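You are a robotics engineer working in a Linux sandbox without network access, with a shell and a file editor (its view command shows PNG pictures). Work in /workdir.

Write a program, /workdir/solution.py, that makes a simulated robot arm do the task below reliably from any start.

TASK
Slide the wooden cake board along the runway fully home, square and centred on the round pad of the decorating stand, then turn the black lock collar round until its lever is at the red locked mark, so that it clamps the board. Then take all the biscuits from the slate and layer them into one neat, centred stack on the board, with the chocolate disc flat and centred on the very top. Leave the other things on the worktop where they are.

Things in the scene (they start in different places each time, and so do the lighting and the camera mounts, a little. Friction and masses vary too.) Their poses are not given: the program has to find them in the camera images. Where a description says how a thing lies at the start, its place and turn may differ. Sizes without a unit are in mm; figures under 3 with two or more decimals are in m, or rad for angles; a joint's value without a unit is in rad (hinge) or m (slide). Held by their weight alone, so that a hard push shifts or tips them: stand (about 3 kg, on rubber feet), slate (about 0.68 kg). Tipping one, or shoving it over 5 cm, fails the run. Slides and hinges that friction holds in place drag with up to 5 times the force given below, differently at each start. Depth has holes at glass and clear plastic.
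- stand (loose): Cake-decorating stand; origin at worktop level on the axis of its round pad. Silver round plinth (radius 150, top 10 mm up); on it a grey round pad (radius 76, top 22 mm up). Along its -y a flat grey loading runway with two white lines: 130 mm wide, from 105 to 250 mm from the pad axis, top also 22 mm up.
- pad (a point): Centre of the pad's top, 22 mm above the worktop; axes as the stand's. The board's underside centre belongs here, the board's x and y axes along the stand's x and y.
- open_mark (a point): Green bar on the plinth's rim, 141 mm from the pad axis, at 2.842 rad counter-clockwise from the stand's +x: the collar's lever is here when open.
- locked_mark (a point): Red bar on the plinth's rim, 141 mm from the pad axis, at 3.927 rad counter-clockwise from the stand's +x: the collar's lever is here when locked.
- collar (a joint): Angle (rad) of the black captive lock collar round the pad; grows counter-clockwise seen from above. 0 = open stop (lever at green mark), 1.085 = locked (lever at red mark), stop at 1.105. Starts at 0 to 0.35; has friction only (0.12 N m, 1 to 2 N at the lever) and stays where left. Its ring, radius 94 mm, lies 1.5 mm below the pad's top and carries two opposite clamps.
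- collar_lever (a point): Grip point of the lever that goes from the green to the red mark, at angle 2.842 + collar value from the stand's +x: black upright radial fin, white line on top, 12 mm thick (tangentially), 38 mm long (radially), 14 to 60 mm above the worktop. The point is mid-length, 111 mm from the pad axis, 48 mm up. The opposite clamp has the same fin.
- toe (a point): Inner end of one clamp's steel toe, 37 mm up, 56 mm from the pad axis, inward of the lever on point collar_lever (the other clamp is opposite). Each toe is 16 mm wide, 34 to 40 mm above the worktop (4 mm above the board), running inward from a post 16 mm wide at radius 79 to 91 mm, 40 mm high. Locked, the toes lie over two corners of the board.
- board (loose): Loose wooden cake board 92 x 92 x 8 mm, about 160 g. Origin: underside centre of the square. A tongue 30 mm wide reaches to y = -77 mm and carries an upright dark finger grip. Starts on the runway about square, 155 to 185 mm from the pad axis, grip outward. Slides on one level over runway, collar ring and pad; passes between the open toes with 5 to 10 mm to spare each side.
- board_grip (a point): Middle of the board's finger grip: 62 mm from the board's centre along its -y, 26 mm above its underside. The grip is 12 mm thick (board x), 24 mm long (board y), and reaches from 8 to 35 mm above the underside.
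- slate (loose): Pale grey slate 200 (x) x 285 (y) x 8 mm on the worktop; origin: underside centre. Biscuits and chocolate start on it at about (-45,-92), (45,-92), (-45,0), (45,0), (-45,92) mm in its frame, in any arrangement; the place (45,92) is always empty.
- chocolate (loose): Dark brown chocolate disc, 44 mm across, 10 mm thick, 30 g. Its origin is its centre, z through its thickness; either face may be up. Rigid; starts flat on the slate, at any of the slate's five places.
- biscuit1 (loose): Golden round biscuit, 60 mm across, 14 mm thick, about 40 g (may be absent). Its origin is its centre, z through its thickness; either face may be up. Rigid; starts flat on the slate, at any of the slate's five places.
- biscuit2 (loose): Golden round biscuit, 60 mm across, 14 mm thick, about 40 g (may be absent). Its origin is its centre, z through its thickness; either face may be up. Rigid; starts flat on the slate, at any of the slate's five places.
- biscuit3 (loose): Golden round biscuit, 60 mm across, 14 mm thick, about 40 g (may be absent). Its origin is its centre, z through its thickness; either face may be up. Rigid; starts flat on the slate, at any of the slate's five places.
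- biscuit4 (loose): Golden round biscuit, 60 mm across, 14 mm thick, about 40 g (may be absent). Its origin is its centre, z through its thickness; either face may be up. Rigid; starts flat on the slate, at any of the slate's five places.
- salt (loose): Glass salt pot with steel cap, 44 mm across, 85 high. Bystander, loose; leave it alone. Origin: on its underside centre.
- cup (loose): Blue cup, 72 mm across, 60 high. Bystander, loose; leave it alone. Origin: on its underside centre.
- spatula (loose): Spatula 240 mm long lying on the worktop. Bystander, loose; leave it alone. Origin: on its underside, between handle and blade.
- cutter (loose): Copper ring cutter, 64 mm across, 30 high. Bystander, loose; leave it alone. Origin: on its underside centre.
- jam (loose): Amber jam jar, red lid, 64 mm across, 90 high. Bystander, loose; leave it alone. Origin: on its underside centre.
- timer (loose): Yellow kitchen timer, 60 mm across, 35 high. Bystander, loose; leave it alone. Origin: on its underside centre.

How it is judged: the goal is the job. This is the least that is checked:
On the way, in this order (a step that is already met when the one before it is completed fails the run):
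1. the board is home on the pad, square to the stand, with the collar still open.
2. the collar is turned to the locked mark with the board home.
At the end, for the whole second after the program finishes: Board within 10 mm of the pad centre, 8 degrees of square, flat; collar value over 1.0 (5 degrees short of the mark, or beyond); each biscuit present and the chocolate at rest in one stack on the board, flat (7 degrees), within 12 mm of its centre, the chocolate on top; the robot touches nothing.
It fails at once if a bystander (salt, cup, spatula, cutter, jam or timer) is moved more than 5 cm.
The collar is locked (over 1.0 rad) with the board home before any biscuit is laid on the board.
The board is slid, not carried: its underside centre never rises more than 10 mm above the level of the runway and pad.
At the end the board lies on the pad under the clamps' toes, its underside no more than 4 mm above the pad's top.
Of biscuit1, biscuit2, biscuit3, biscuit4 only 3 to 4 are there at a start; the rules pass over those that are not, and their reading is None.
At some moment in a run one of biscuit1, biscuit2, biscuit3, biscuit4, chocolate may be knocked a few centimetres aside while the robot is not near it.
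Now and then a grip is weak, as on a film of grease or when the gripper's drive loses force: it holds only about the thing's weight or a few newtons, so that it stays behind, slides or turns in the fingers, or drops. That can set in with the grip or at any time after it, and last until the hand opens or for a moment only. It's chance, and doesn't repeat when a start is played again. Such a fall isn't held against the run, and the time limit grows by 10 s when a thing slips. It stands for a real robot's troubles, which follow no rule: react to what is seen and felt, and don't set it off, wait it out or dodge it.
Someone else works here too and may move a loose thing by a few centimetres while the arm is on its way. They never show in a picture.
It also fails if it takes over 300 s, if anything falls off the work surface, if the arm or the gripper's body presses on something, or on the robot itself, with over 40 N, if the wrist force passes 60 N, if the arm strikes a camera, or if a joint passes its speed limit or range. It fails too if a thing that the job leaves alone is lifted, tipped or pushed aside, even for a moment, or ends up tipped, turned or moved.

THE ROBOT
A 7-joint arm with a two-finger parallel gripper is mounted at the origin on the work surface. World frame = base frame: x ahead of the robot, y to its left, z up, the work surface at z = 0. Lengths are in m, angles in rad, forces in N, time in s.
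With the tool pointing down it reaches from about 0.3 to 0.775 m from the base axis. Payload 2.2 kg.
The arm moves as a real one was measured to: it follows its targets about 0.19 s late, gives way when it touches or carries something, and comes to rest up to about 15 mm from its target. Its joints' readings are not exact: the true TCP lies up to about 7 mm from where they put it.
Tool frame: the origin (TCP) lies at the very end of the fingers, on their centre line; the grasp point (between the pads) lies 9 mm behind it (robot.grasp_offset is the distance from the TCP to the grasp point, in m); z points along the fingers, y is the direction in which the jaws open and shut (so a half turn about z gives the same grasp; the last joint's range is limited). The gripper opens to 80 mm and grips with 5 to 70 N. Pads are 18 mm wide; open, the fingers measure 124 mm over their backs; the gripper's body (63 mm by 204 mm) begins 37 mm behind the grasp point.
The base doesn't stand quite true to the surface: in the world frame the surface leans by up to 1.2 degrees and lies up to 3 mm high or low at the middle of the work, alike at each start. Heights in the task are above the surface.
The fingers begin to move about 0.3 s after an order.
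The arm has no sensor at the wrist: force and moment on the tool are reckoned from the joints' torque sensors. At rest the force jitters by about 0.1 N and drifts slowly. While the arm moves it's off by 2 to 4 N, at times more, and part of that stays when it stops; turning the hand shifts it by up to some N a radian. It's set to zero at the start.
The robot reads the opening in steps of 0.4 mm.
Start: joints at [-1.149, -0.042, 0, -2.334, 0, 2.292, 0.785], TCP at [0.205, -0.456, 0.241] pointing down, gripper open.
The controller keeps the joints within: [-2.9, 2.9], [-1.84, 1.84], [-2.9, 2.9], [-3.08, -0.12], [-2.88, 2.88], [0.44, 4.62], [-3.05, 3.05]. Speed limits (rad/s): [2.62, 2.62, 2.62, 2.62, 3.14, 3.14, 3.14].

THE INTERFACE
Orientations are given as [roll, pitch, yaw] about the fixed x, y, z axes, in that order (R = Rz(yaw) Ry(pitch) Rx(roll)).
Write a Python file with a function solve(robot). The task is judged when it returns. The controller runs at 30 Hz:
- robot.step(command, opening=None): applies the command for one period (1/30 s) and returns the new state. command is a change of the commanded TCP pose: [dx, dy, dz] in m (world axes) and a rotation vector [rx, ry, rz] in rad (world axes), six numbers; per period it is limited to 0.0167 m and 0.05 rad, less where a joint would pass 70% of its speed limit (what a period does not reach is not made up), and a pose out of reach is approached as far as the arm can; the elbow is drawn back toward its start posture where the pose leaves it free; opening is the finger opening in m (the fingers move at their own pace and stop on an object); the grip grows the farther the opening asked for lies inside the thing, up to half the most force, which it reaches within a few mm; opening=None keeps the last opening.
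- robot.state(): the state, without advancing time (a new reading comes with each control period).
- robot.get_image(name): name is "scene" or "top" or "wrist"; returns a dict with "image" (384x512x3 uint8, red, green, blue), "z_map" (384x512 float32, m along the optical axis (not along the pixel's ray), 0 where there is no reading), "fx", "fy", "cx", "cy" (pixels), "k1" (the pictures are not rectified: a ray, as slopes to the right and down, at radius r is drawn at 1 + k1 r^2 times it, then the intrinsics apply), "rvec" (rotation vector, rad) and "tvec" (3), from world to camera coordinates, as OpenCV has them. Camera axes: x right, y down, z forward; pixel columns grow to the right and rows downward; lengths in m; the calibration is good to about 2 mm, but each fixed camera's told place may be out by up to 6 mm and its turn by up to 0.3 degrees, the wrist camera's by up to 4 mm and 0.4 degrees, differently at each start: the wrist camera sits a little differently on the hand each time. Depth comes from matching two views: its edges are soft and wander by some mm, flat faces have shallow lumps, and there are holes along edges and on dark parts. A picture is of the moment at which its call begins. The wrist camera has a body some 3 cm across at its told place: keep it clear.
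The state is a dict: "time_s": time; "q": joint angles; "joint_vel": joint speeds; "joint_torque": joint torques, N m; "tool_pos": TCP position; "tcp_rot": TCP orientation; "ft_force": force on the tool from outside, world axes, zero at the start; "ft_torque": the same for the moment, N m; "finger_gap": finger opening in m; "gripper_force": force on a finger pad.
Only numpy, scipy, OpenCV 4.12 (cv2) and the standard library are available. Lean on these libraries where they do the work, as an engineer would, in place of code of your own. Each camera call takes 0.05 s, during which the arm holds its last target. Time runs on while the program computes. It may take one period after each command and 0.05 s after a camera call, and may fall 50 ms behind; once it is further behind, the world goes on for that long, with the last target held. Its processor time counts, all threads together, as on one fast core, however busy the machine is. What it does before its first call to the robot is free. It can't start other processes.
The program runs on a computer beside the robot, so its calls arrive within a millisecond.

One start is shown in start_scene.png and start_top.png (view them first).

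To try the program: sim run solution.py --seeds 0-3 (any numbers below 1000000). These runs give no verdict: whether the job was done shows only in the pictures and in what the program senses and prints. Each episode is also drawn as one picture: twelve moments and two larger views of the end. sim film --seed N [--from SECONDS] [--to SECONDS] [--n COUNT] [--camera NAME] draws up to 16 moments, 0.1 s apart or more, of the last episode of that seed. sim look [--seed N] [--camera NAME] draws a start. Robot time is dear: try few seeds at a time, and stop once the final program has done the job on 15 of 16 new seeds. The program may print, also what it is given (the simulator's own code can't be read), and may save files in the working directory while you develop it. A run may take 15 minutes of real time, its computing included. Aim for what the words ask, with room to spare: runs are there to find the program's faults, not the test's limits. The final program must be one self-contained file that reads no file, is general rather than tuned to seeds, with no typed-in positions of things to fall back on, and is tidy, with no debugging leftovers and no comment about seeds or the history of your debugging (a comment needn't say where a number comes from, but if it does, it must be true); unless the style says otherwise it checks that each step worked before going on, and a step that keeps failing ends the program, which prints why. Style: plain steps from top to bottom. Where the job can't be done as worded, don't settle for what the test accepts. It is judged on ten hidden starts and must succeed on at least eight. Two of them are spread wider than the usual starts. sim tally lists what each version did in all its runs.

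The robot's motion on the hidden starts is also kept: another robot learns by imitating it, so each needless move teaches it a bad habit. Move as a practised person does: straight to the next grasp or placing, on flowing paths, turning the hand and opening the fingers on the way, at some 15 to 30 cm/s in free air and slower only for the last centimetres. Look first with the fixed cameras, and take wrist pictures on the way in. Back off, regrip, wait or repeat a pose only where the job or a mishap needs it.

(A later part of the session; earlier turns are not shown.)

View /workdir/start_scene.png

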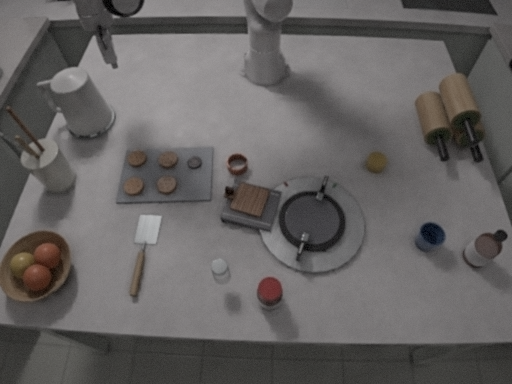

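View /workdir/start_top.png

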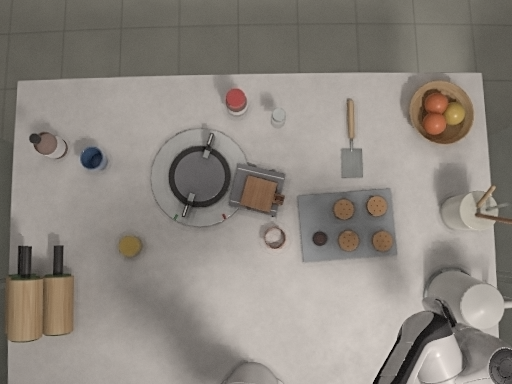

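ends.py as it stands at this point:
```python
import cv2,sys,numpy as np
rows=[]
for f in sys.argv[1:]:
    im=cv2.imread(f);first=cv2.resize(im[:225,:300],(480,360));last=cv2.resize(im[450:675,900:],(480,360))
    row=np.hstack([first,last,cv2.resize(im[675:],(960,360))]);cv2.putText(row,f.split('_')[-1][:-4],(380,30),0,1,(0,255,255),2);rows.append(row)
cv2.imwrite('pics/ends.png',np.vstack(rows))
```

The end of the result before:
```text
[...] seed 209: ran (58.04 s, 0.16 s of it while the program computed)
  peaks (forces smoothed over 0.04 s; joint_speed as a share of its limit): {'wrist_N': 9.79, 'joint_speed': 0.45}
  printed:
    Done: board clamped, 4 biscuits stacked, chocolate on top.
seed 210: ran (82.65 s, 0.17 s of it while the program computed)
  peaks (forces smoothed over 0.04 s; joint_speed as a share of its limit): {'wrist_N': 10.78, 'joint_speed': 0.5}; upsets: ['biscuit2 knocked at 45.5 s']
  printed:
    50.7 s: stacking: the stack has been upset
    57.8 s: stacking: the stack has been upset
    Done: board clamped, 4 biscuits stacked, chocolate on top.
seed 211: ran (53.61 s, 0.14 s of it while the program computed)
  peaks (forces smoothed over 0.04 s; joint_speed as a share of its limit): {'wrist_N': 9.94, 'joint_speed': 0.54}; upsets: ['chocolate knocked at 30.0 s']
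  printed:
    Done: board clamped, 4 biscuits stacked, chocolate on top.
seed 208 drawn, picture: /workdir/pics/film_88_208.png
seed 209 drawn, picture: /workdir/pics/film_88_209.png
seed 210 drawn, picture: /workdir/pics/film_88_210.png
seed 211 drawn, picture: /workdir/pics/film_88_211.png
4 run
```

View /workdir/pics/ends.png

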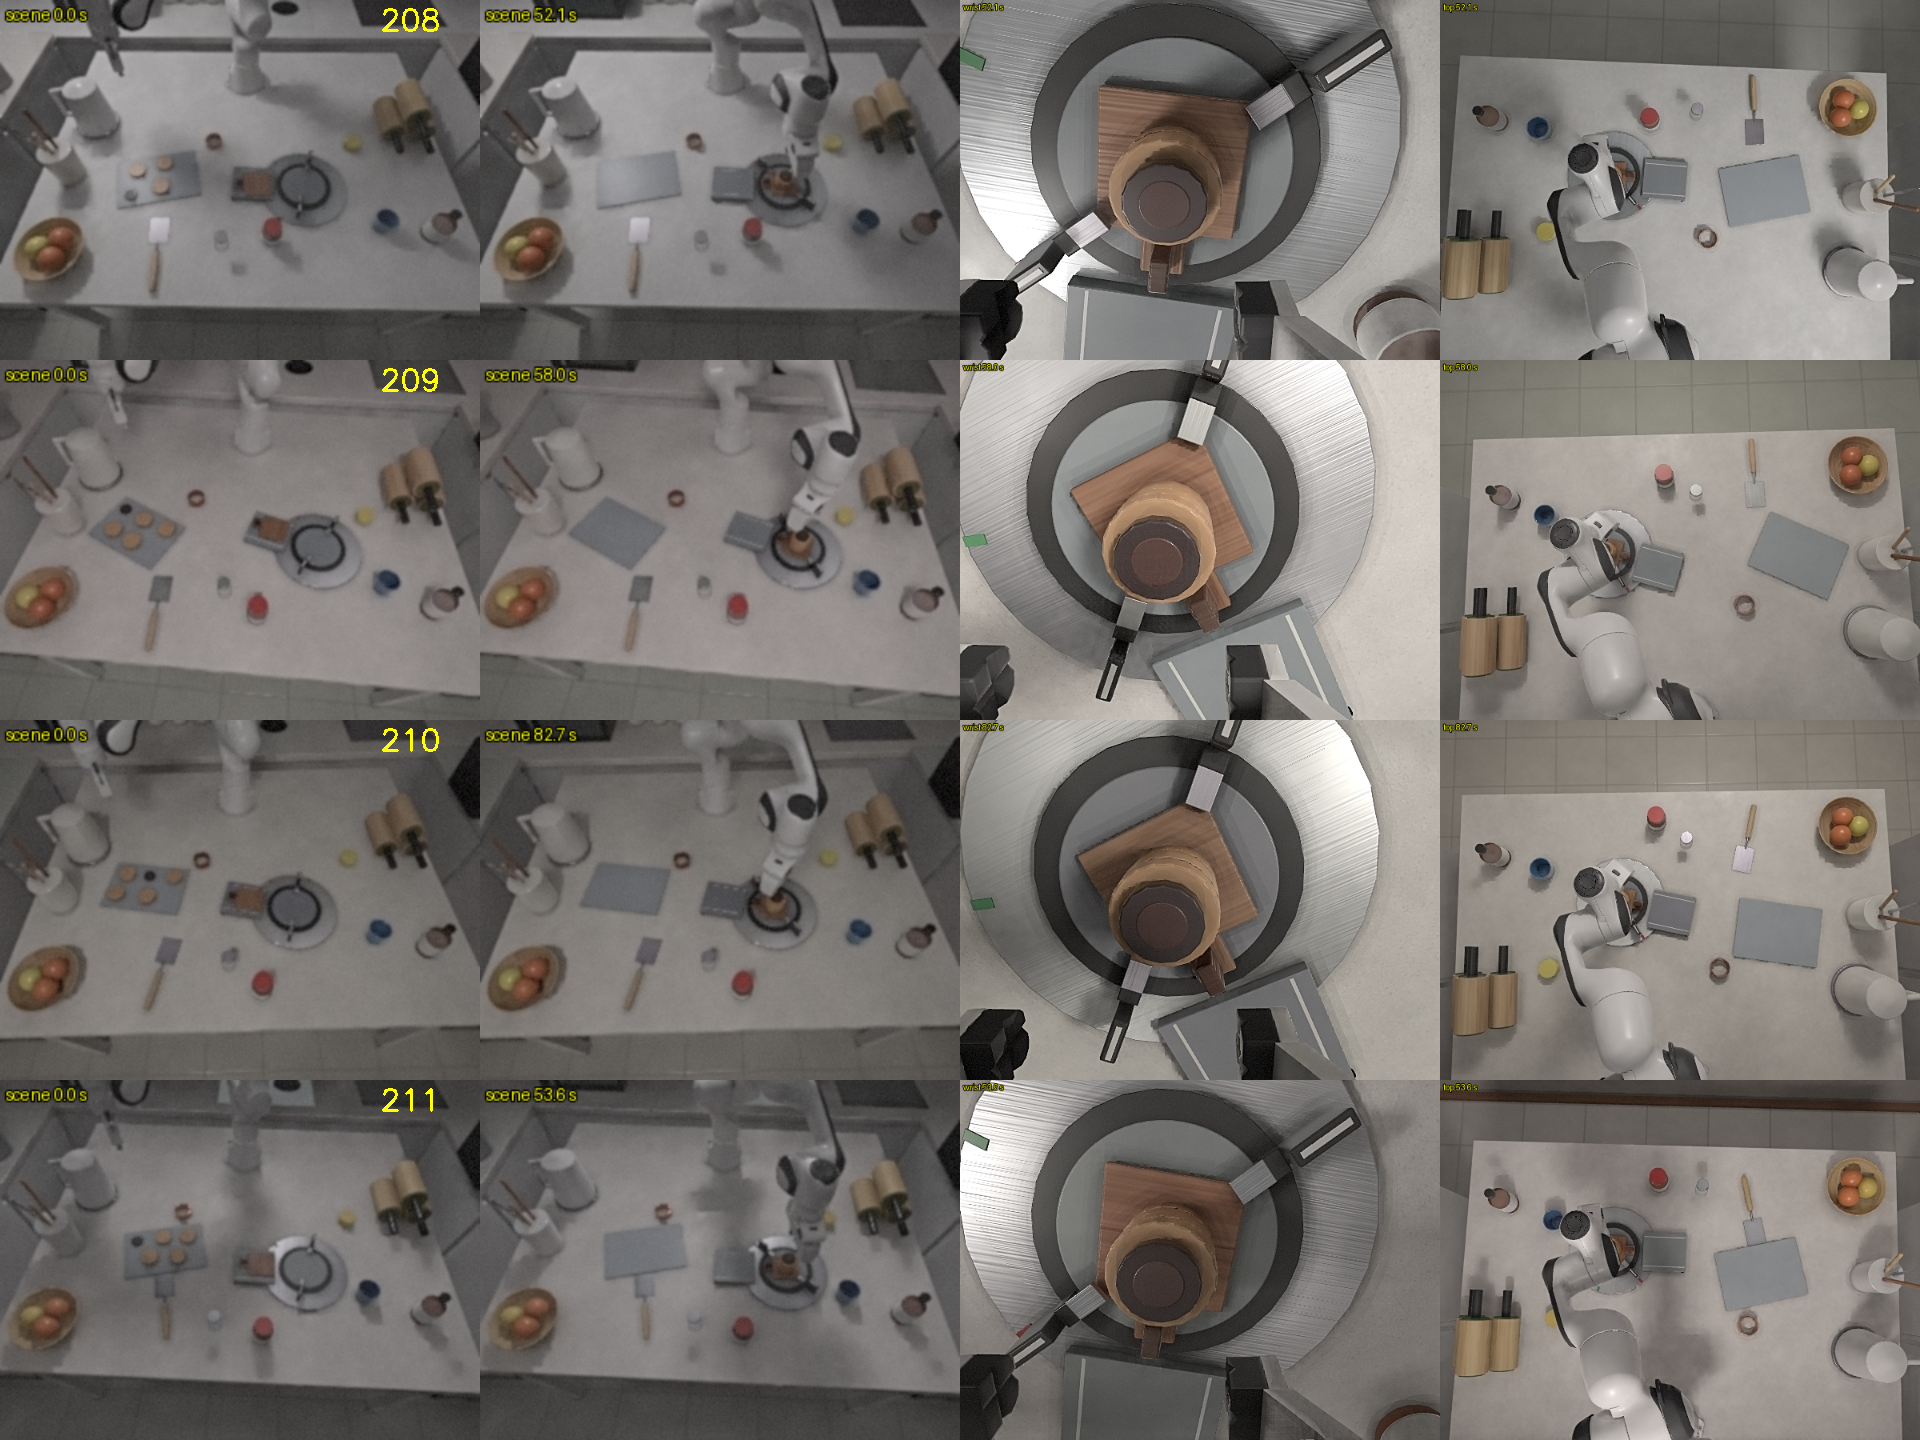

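```bash
cd /workdir; sim run solution.py --seeds 212-215 | tee o.txt; python3 ends.py $(grep -o '/workdir/pics/film[^ ]*png' o.txt); sim film --seed 208 --from 31 --to 44 --n 12 --camera wrist
```

View /workdir/pics/ends.png

```text
seed 212: ran (46.42 s, 0.15 s of it while the program computed)
  peaks (forces smoothed over 0.04 s; joint_speed as a share of its limit): {'wrist_N': 10.02, 'joint_speed': 0.48}
  printed:
    Done: board clamped, 3 biscuits stacked, chocolate on top.
seed 213: ran (53.41 s, 0.14 s of it while the program computed)
  peaks (forces smoothed over 0.04 s; joint_speed as a share of its limit): {'wrist_N': 10.09, 'joint_speed': 0.44}
  printed:
    Done: board clamped, 4 biscuits stacked, chocolate on top.
seed 214: ran (44.18 s, 0.15 s of it while the program computed)
  peaks (forces smoothed over 0.04 s; joint_speed as a share of its limit): {'wrist_N': 11.23, 'joint_speed': 0.44}; upsets: ['chocolate knocked at 24.6 s']
  printed:
    Done: board clamped, 3 biscuits stacked, chocolate on top.
seed 215: ran (41.75 s, 0.13 s of it while the program computed)
  peaks (forces smoothed over 0.04 s; joint_speed as a share of its limit): {'wrist_N': 7.7, 'joint_speed': 0.44}
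  printed:
    Done: board clamped, 3 biscuits stacked, chocolate on top.
seed 212 drawn, picture: /workdir/pics/film_92_212.png
seed 213 drawn, picture: /workdir/pics/film_92_213.png
seed 214 drawn, picture: /workdir/pics/film_92_214.png
seed 215 drawn, picture: /workdir/pics/film_92_215.png
4 run
picture: /workdir/pics/part_1_208.png
```

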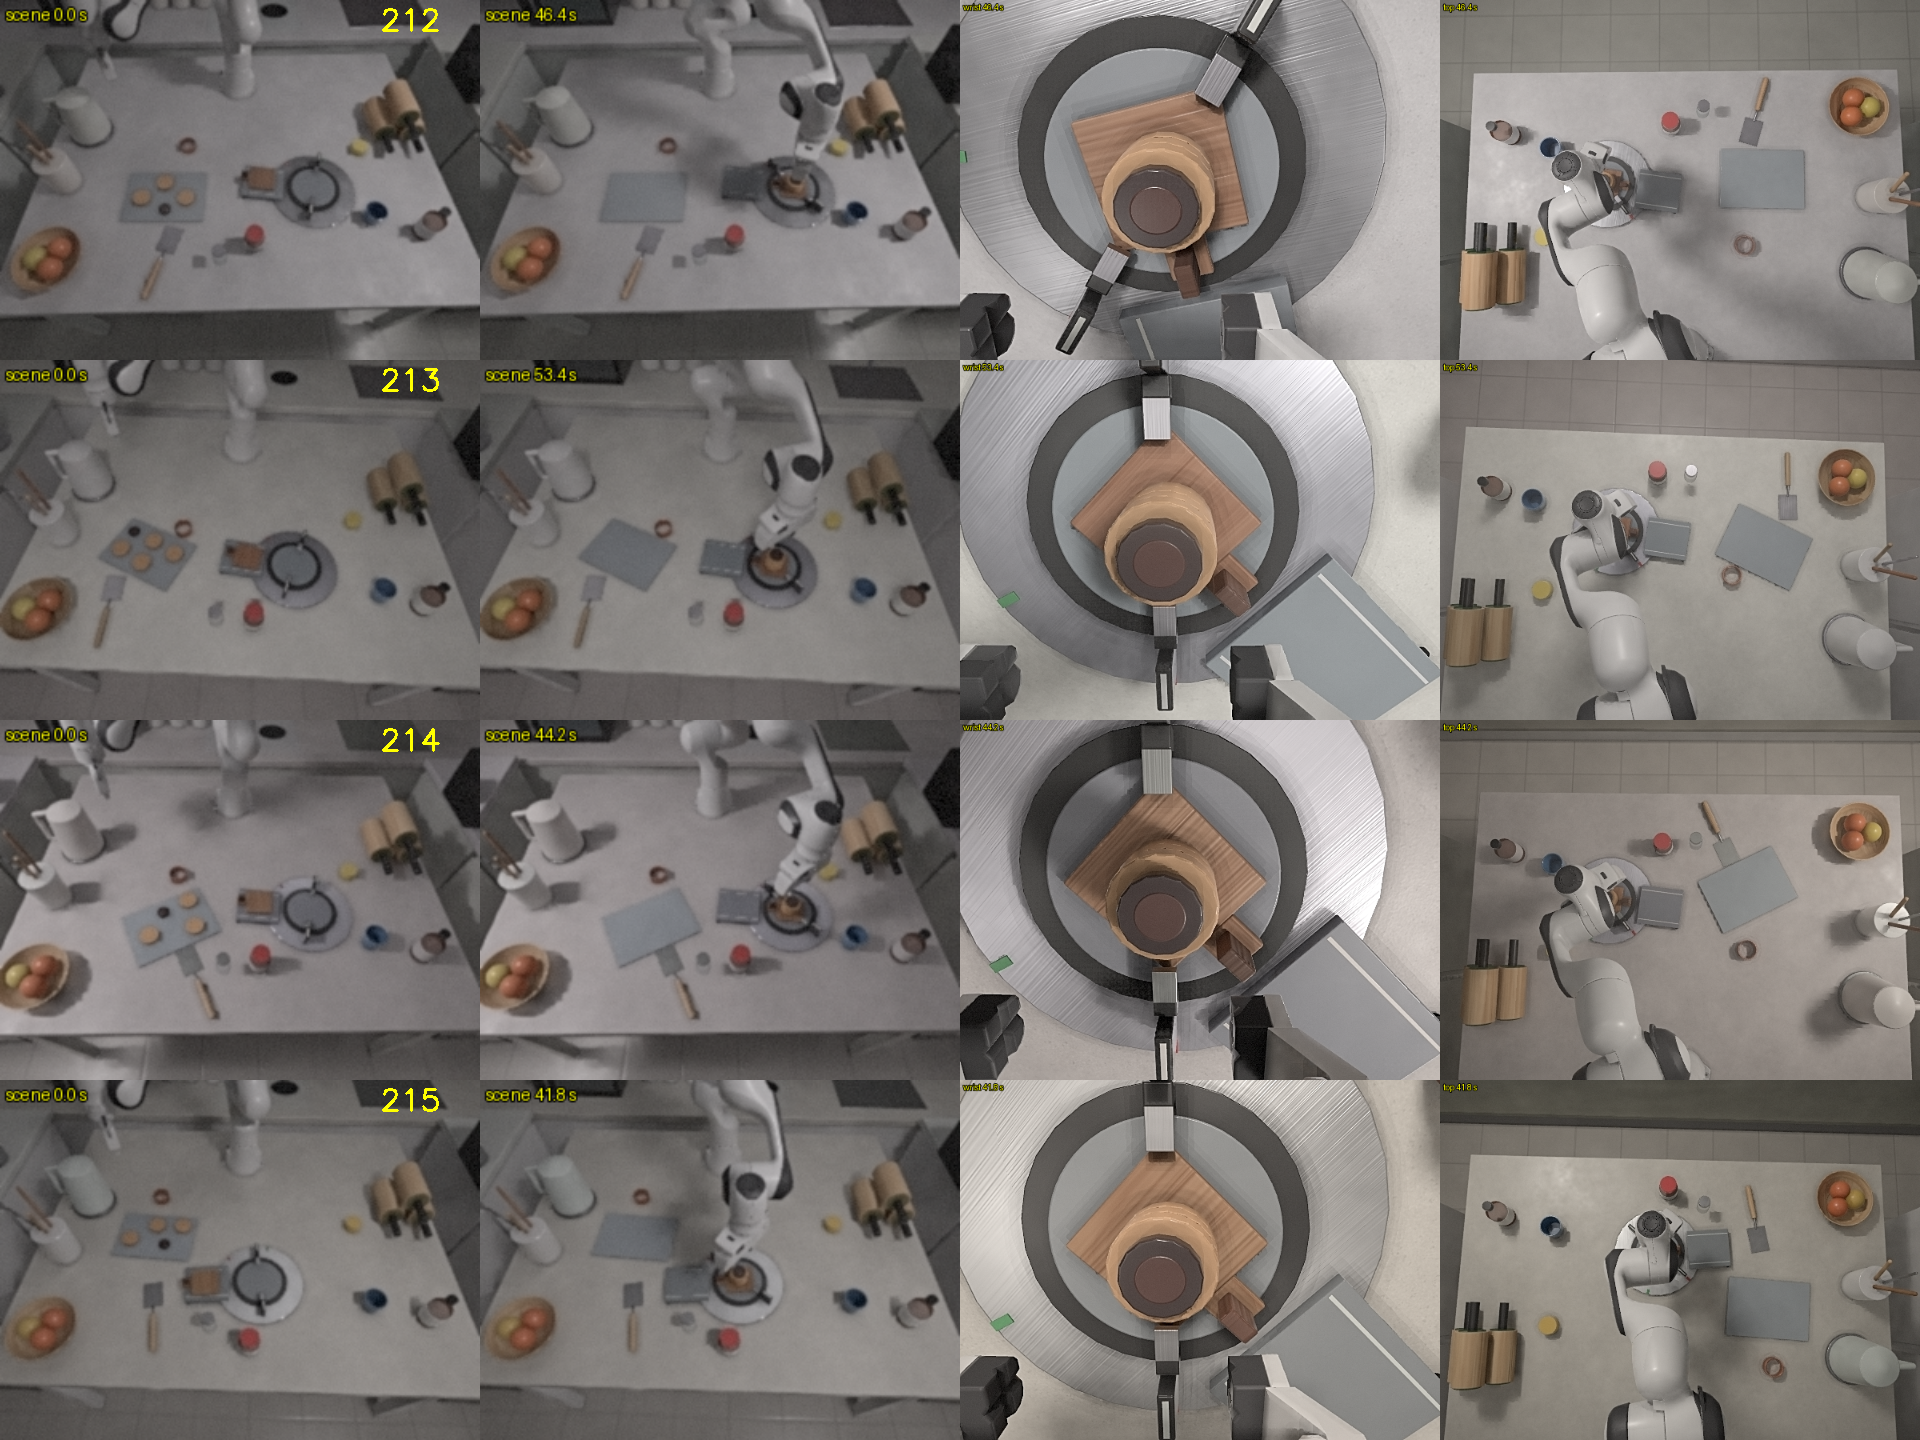

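View /workdir/pics/part_1_208.png

```bash
cd /workdir; sim tally; cat part1.py part2.py part3.py | cmp - solution.py; wc -l solution.py; grep -nE "seed|open\(|debug|pickle|print\(" solution.py
```

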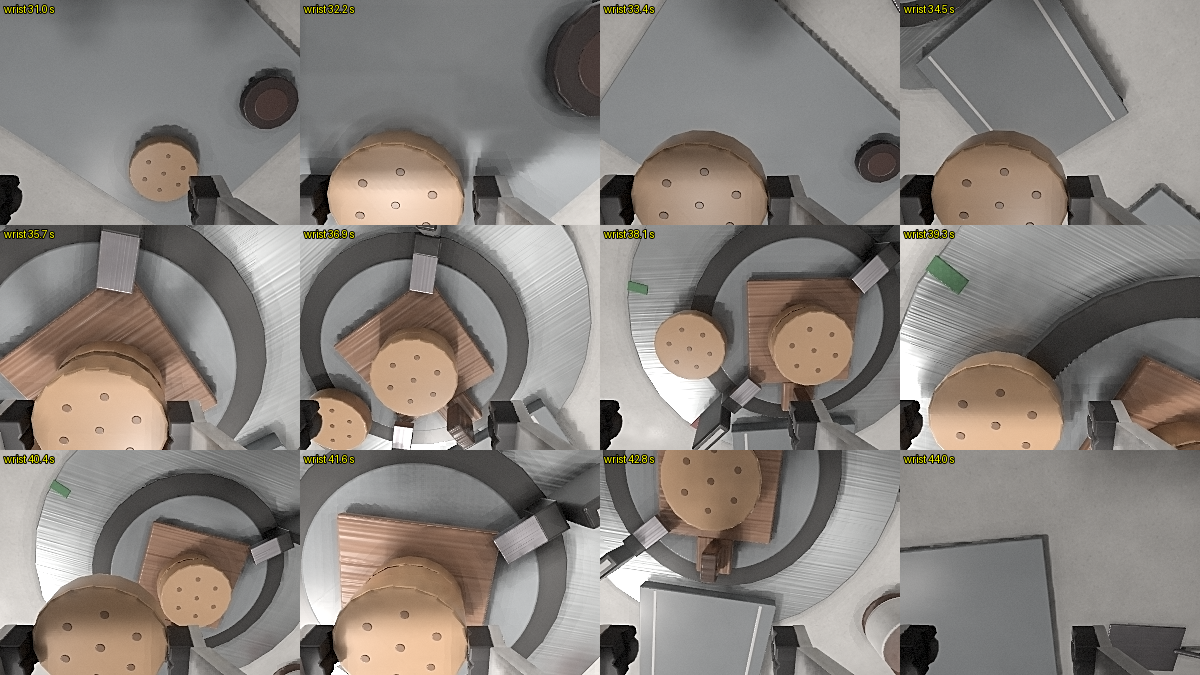

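```text
versions 1-4: 14 runs
version 5, test.py: 2 runs, on seeds 0-1; peak wrist force 20 N, highest fall 1 mm, largest shift of a thing to be left alone 5 mm
version 6, test.py: 1 runs, on seeds 0; peak wrist force 8 N, highest fall 0 mm, largest shift of a thing to be left alone 0 mm
version 7, test.py: 1 runs, on seeds 0; peak wrist force 10 N, highest fall 0 mm, largest shift of a thing to be left alone 0 mm
version 8, test.py: 4 runs, on seeds 0-3; peak wrist force 11 N, highest fall 0 mm, largest shift of a thing to be left alone 0 mm
version 9, probe5.py: 30 runs, on seeds 100-129; peak wrist force 0 N, highest fall 0 mm, largest shift of a thing to be left alone 0 mm
version 10, probe5.py: 6 runs, on seeds 116-119,128-129; peak wrist force 0 N, highest fall 0 mm, largest shift of a thing to be left alone 0 mm
version 11, test.py: 4 runs, on seeds 115,118,126,129; peak wrist force 10 N, highest fall 5 mm, largest shift of a thing to be left alone 0 mm
version 12, test.py: 4 runs, on seeds 4-7; peak wrist force 11 N, highest fall 81 mm, largest shift of a thing to be left alone 0 mm
version 13, test.py: 2 runs, on seeds 8-9; peak wrist force 11 N, highest fall 1 mm, largest shift of a thing to be left alone 0 mm
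version 14, test.py: 4 runs, on seeds 4-7; peak wrist force 28 N, highest fall 58 mm, largest shift of a thing to be left alone 0 mm
version 15, test.py: 4 runs, on seeds 4,7,10-11; peak wrist force 11 N, highest fall 78 mm, largest shift of a thing to be left alone 0 mm
version 16, solution.py as it stands: 16 runs, on seeds 200-215; peak wrist force 12 N, highest fall 9 mm, largest shift of a thing to be left alone 3 mm
1202 solution.py
447:    def raised(seed):
448:        beside = view.read(view.height, seed.centre + SPOKES[None] * (seed.kind.radius + 0.012), cv2.INTER_NEAREST)
449:        return (beside < seed.centre[2] - 0.004).sum()
454:        seeds = add_new([], [Disc(kind, points[pixel].astype(float), UP) for pixel in peaks(room, 0.36 * kind.radius, 9)
456:        for seed in sorted(seeds, key=raised, reverse=True)[:5]:
457:            disc = fit_disc(view, kind, seed.centre)
974:            print(f"{cell.arm.time:.1f} s: clamping the board: {mishap}")
1190:            print(f"{cell.arm.time:.1f} s: stacking: {mishap}")
1200:        print(f"Done: board clamped, {cell.stacked} biscuits stacked, chocolate on top.")
1202:        print(f"Stopped: {reason}.")
```

```bash
cd /workdir; sim film --seed 200 --from 0 --to 47.4 --n 2 --camera top; python3 -c "
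import cv2,glob
for f in sorted(glob.glob('pics/part_*')):print(f,cv2.imread(f).shape)"; sim look --seed 200 --camera top; sim tally --help | head; ls -t pics | head -3
```

```text
picture: /workdir/pics/part_2_200.png
pics/part_0_0.png (675, 1200, 3)
pics/part_1_208.png (675, 1200, 3)
pics/part_2_200.png (450, 1200, 3)
picture: /workdir/pics/look_1.png
usage: sim tally [-h] [program]

positional arguments:
  program

options:
  -h, --help  show this help message and exit
look_1.png
part_2_200.png
part_1_208.png
```

```bash
cd /workdir; for s in $(seq 200 215); do sim film --seed $s --from 0 --to 200 --n 2 --camera top; done > films.txt; cat films.txt; python3 - <<'E'
import cv2,numpy as np
fs=[l.split()[-1] for l in open('films.txt')]
tiles=[]
for f in fs:
    im=cv2.imread(f).astype(np.float32);a,b=im[:,:600],im[:,600:]
    d=np.clip(128+3*(cv2.GaussianBlur(b-a,(3,3),0)),0,255).astype(np.uint8)[60:400,40:540].copy()
    cv2.putText(d,f.split('_')[-1][:3],(5,25),0,.9,(0,255,255),2);tiles.append(d)
cv2.imwrite('pics/diff.png',np.vstack([np.hstack(tiles[i:i+4]) for i in range(0,16,4)]))
E
```

View /workdir/pics/diff.png

```text
picture: /workdir/pics/part_3_200.png
picture: /workdir/pics/part_4_201.png
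picture: /workdir/pics/part_5_202.png
picture: /workdir/pics/part_6_203.png
picture: /workdir/pics/part_7_204.png
picture: /workdir/pics/part_8_205.png
picture: /workdir/pics/part_9_206.png
picture: /workdir/pics/part_10_207.png
picture: /workdir/pics/part_11_208.png
picture: /workdir/pics/part_12_209.png
picture: /workdir/pics/part_13_210.png
picture: /workdir/pics/part_14_211.png
picture: /workdir/pics/part_15_212.png
picture: /workdir/pics/part_16_213.png
picture: /workdir/pics/part_17_214.png
picture: /workdir/pics/part_18_215.png
```

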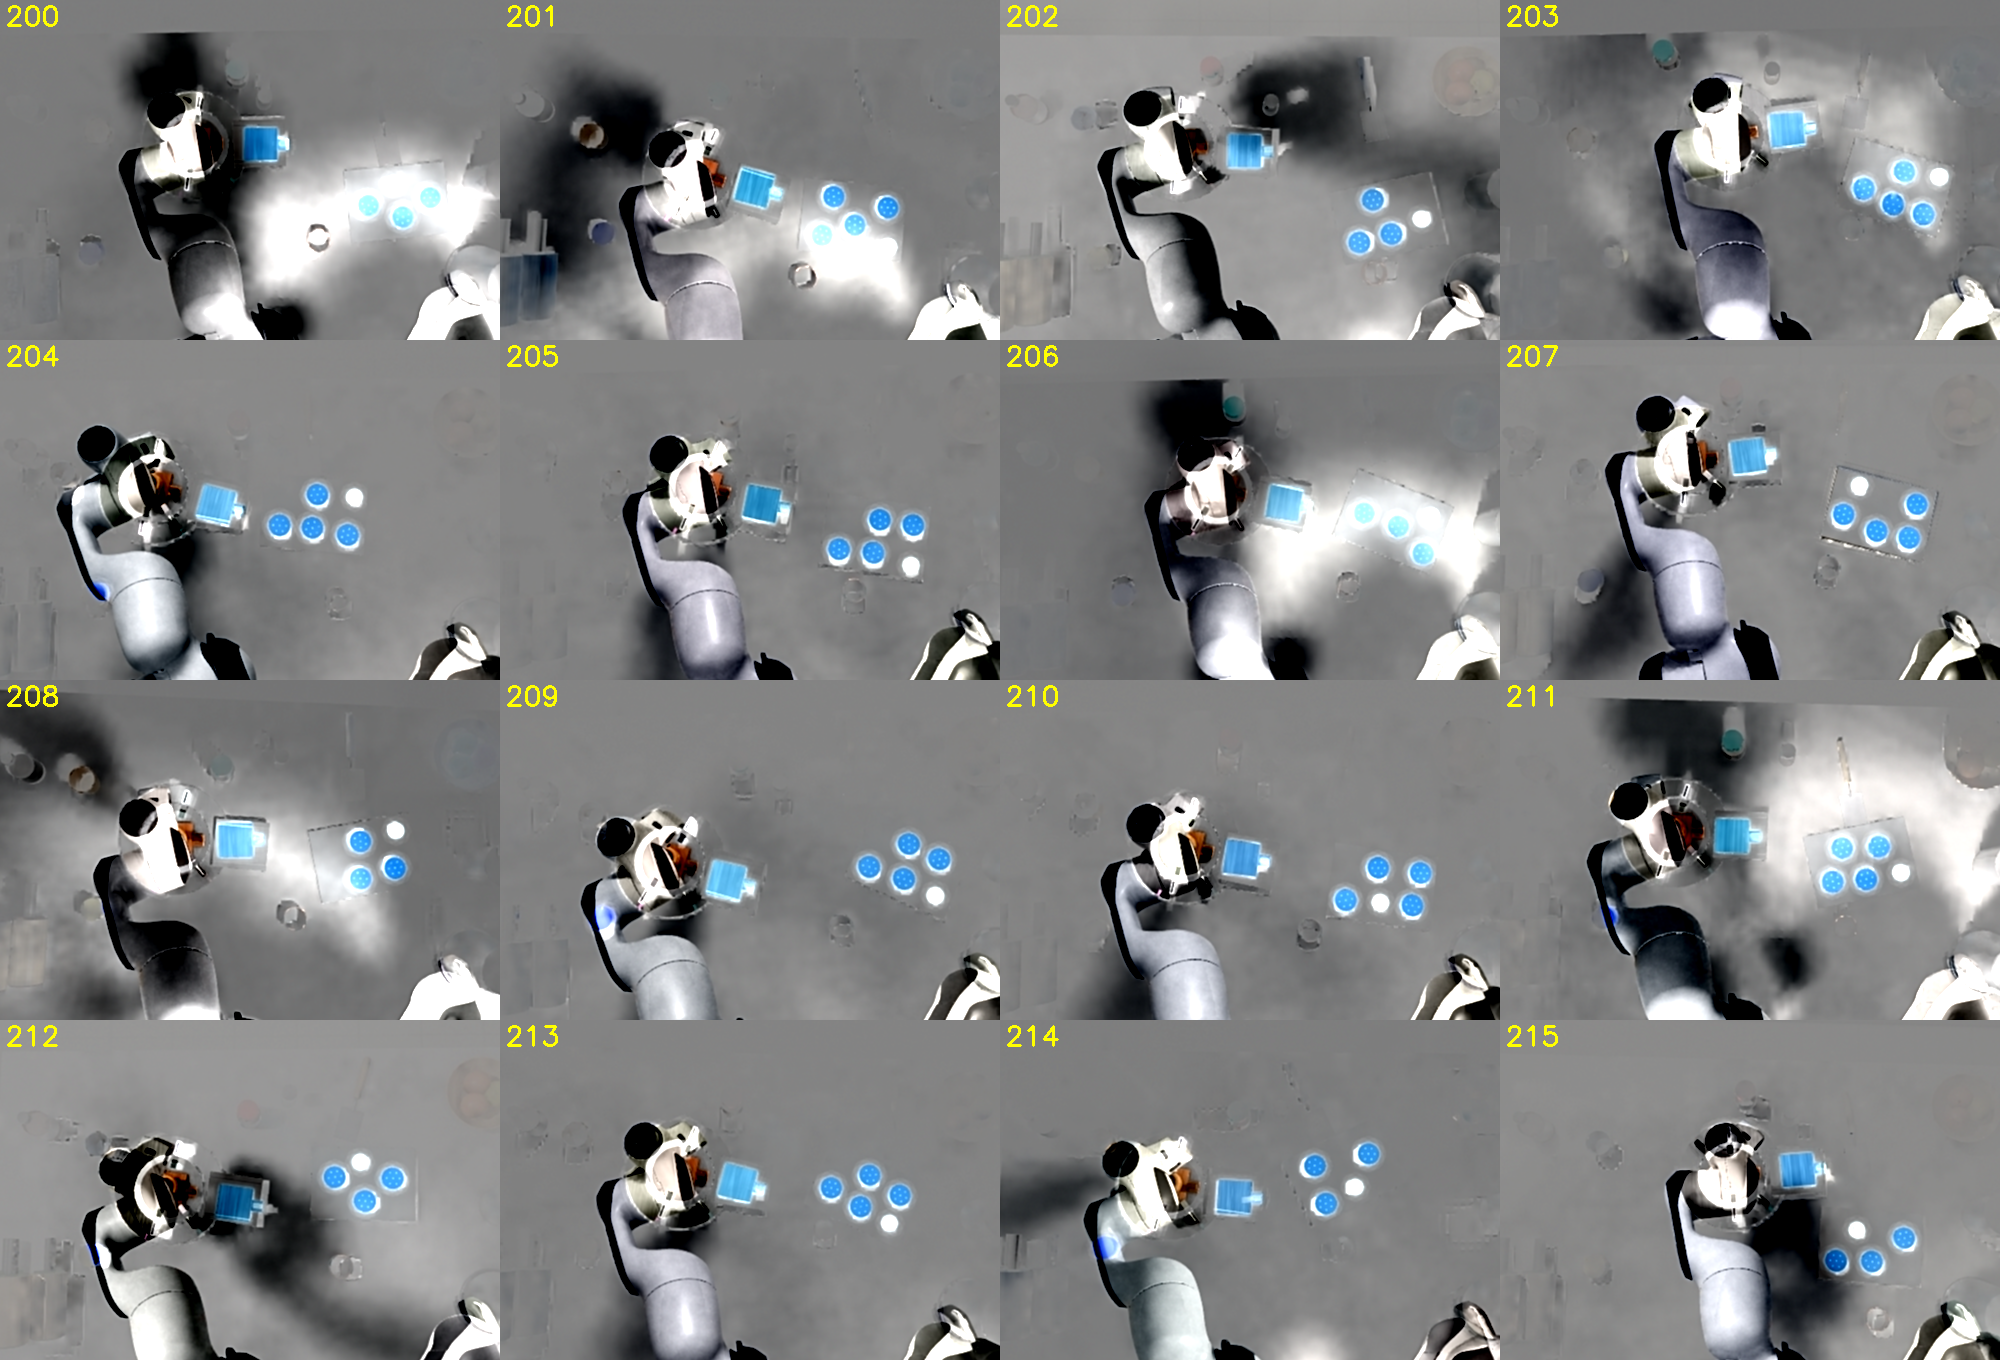

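```bash
cd /workdir; python3 - <<'E'
import cv2,numpy as np
fs=[l.split()[-1] for l in open('films.txt')]
tiles=[]
for f in fs:
    im=cv2.imread(f);a,b=[np.log(cv2.cvtColor(x,cv2.COLOR_BGR2GRAY).astype(np.float32)+4) for x in(im[:,:600],im[:,600:])]
    hp=lambda x:np.clip(128+250*(cv2.GaussianBlur(x,(0,0),.7)-cv2.GaussianBlur(x,(0,0),3)),0,255).astype(np.uint8)
    A,B=hp(a),hp(b);p=cv2.goodFeaturesToTrack(A,600,.01,5)
    q,st,err=cv2.calcOpticalFlowPyrLK(A,B,p,None,winSize=(17,17),maxLevel=0)
    d=im[:,:600].copy()
    for (x,y),(u,v),e in zip(p[:,0],(q-p)[:,0],err[:,0]):
        if e<9:
            m=np.hypot(u,v)
            cv2.circle(d,(int(x),int(y)),2,(0,0,255) if m>.5 else (0,200,0),-1)
    d=d[60:400,40:540].copy();cv2.putText(d,f.split('_')[-1][:3],(5,25),0,.9,(0,255,255),2);tiles.append(d)
cv2.imwrite('pics/diff.png',np.vstack([np.hstack(tiles[i:i+4]) for i in range(0,16,4)]))
E
```

View /workdir/pics/diff.png

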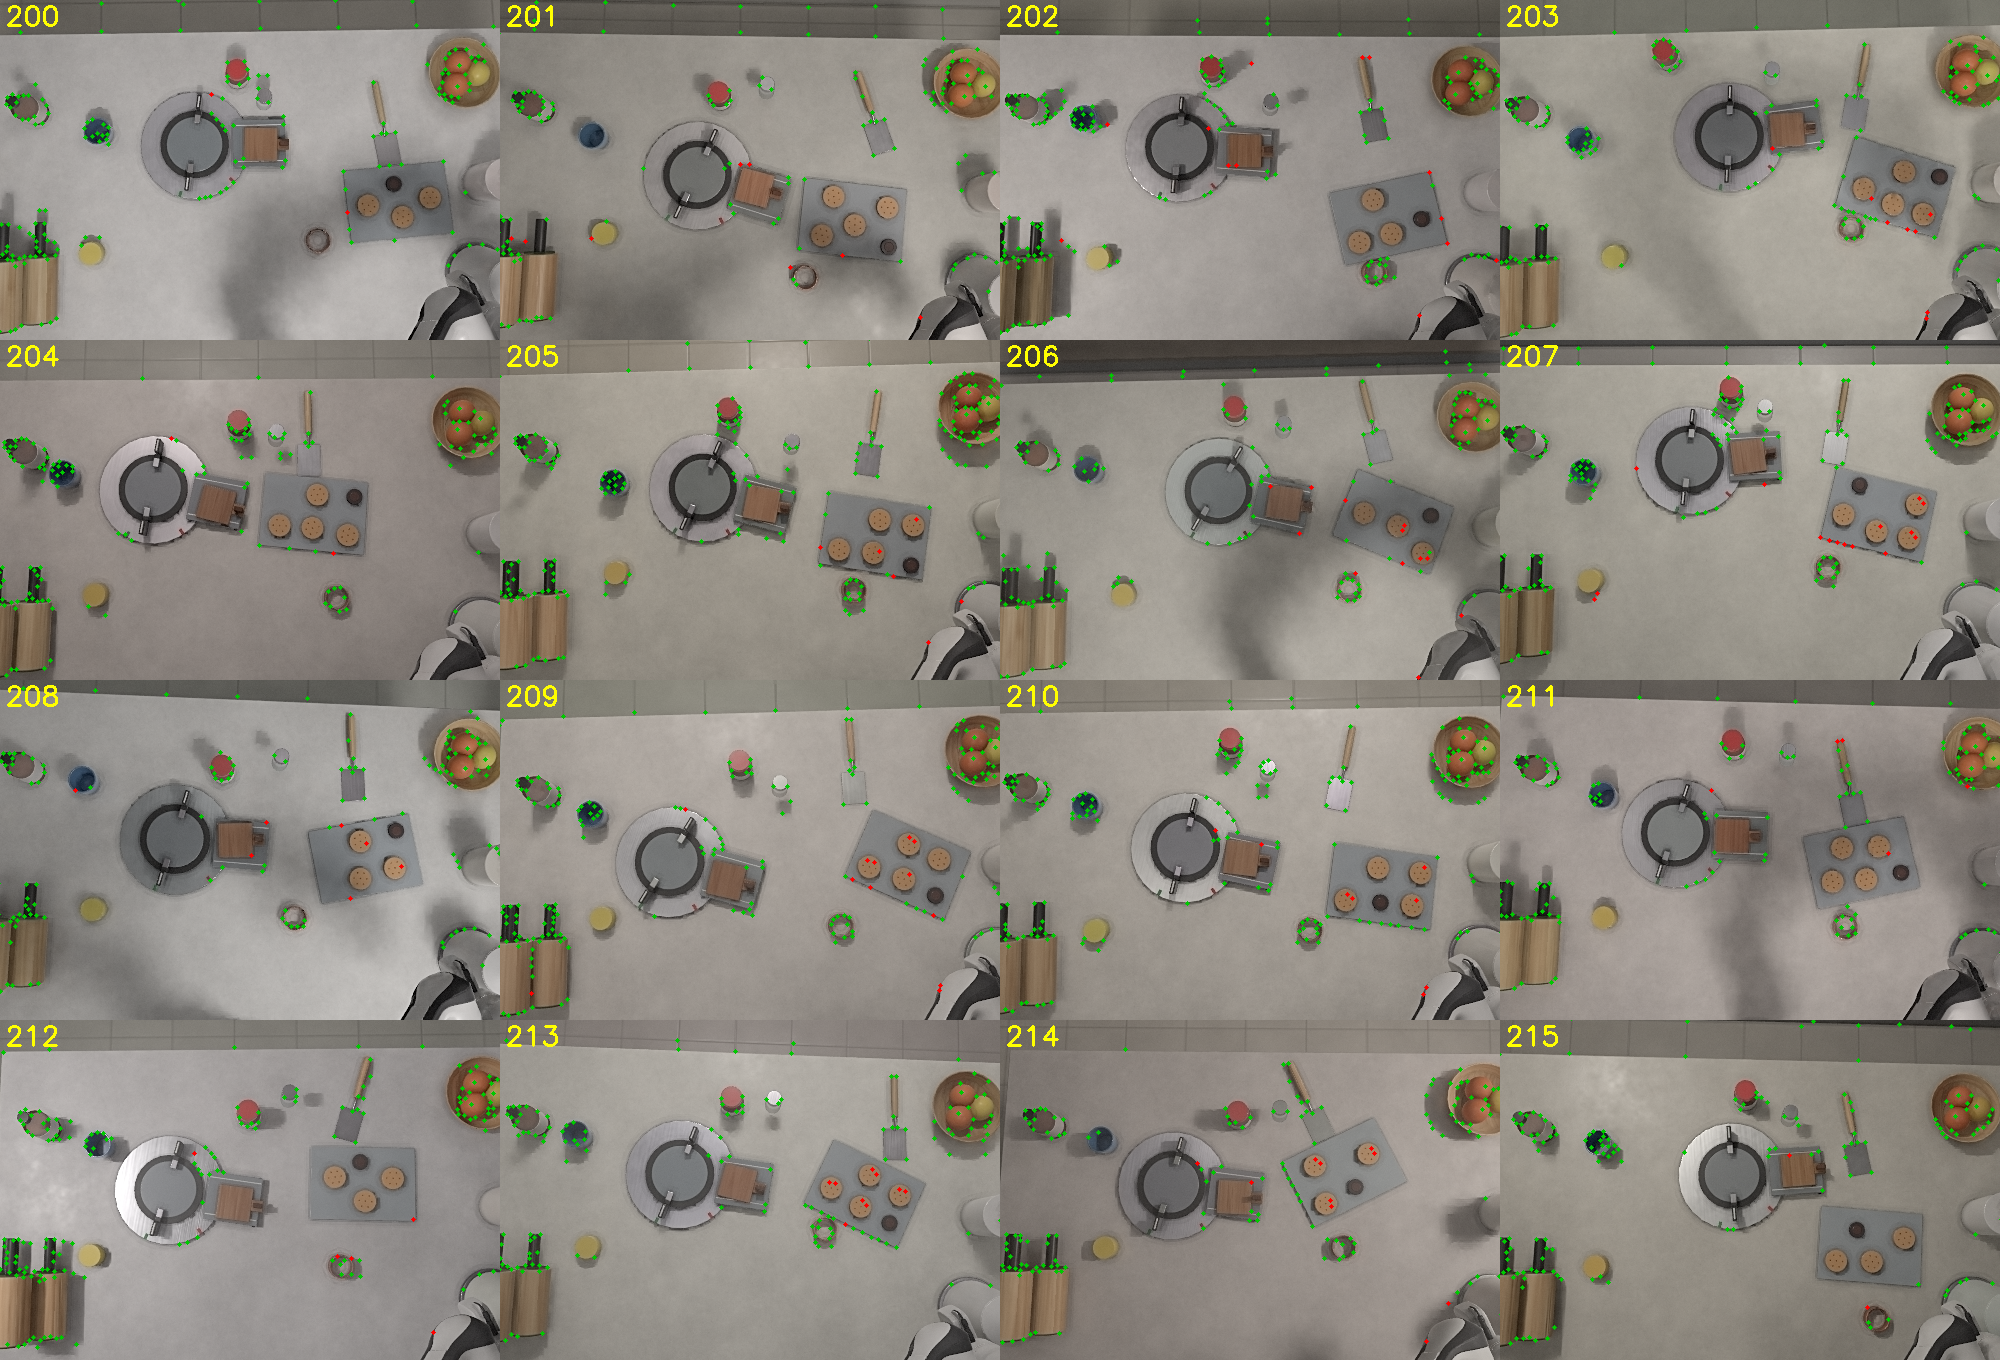

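```bash
cd /workdir; python3 - <<'E'
import cv2,numpy as np
rows=[]
for f,(x,y) in (('part_5_202',(410,160)),('part_14_211',(390,165)),('part_10_207',(385,250))):
    im=cv2.imread(f'pics/{f}.png');a,b=[cv2.resize(z[y-55:y+55,x-45:x+45],None,fx=4,fy=4,interpolation=cv2.INTER_CUBIC) for z in(im[:,:600],im[:,600:])]
    g=lambda z:cv2.Canny(z,25,60)
    rows.append(np.hstack([a,b,np.dstack([g(a)*0,g(a),g(b)])]))
cv2.imwrite('pics/diff.png',np.vstack(rows))
E
```

View /workdir/pics/diff.png

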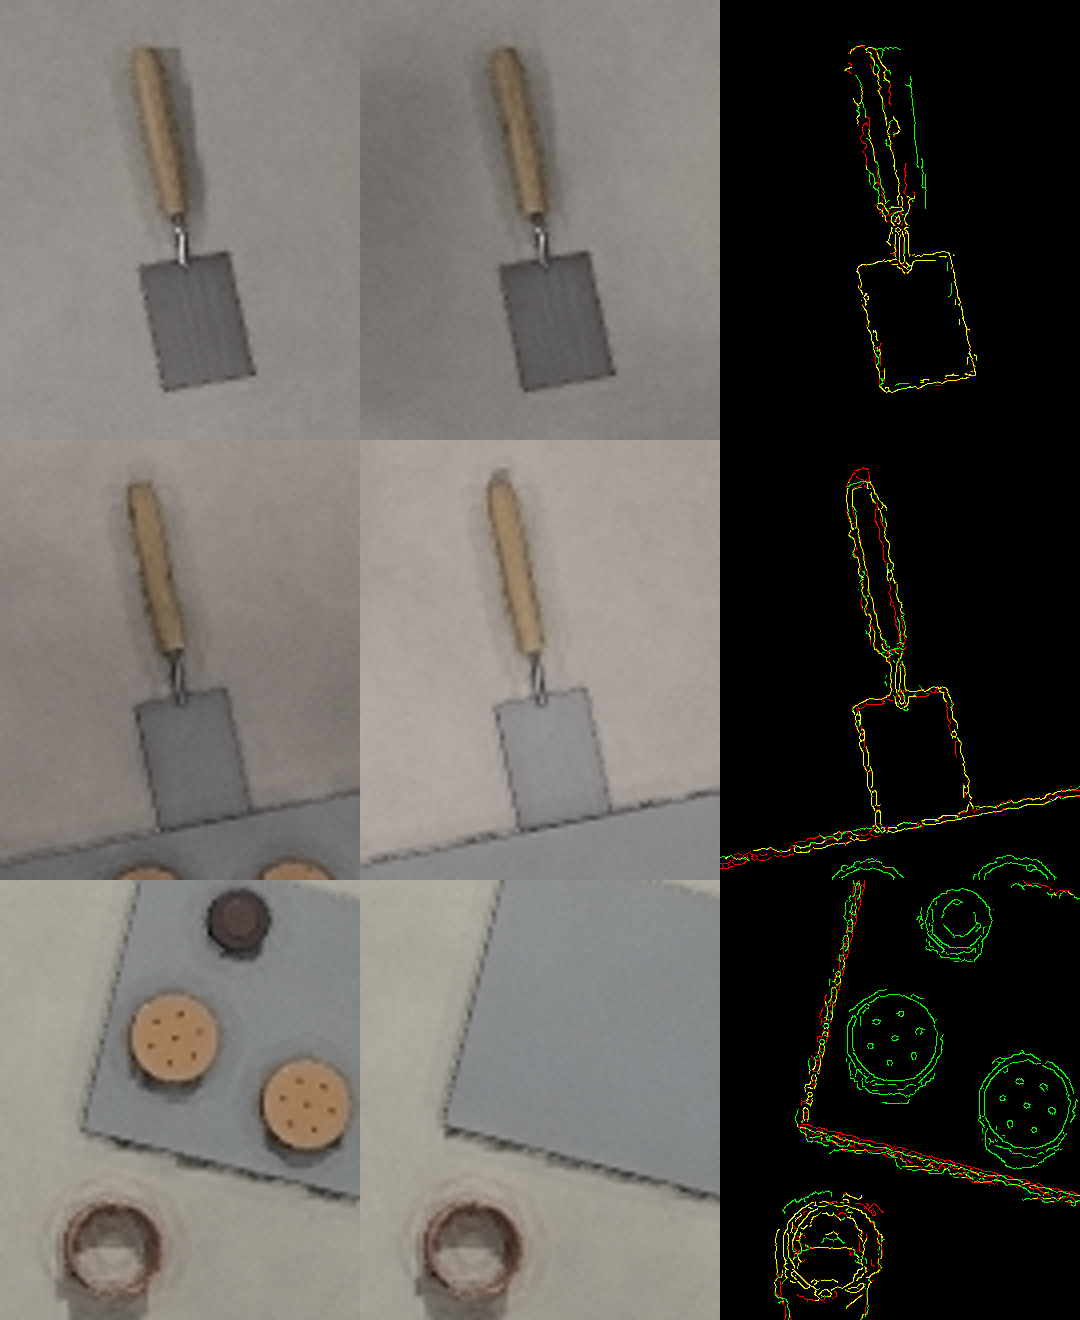

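```bash
cd /workdir; for t in 50 57.5 63 70 76; do sim film --seed 207 --from 0 --to $t --n 2 --camera top; done > f2.txt; python3 - <<'E'
import cv2,numpy as np
for t,l in zip((50,57.5,63,70,76),open('f2.txt')):
    im=cv2.imread(l.split()[-1],0).astype(np.float32);a,b=im[:,:600],im[:,600:]
    out=[]
    for x,y in((361,257),(476,211),(462,282)):
        w=cv2.matchTemplate(cv2.resize(b[y-10:y+10,x-10:x+10],None,fx=5,fy=5),cv2.resize(a[y-7:y+7,x-7:x+7],None,fx=5,fy=5),cv2.TM_CCOEFF_NORMED)
        _,m,_,p=cv2.minMaxLoc(w);out.append((round(m,2),(p[0]-15)/5,(p[1]-15)/5))
    print(t,out)
E
```

```text
50 [(0.94, 0.0, -0.2), (0.99, 0.0, 0.0), (0.99, 0.0, 0.2)]
57.5 [(0.99, 0.0, 0.2), (1.0, 0.0, 0.0), (1.0, 0.0, 0.0)]
63 [(0.95, 0.0, -1.0), (0.98, 0.8, 0.2), (0.99, 0.0, 0.0)]
70 [(0.94, 0.0, -0.8), (0.98, 1.0, 0.2), (0.99, 0.0, 0.0)]
76 [(0.92, 0.0, -0.8), (0.98, 1.0, 0.2), (1.0, 0.0, 0.0)]
```

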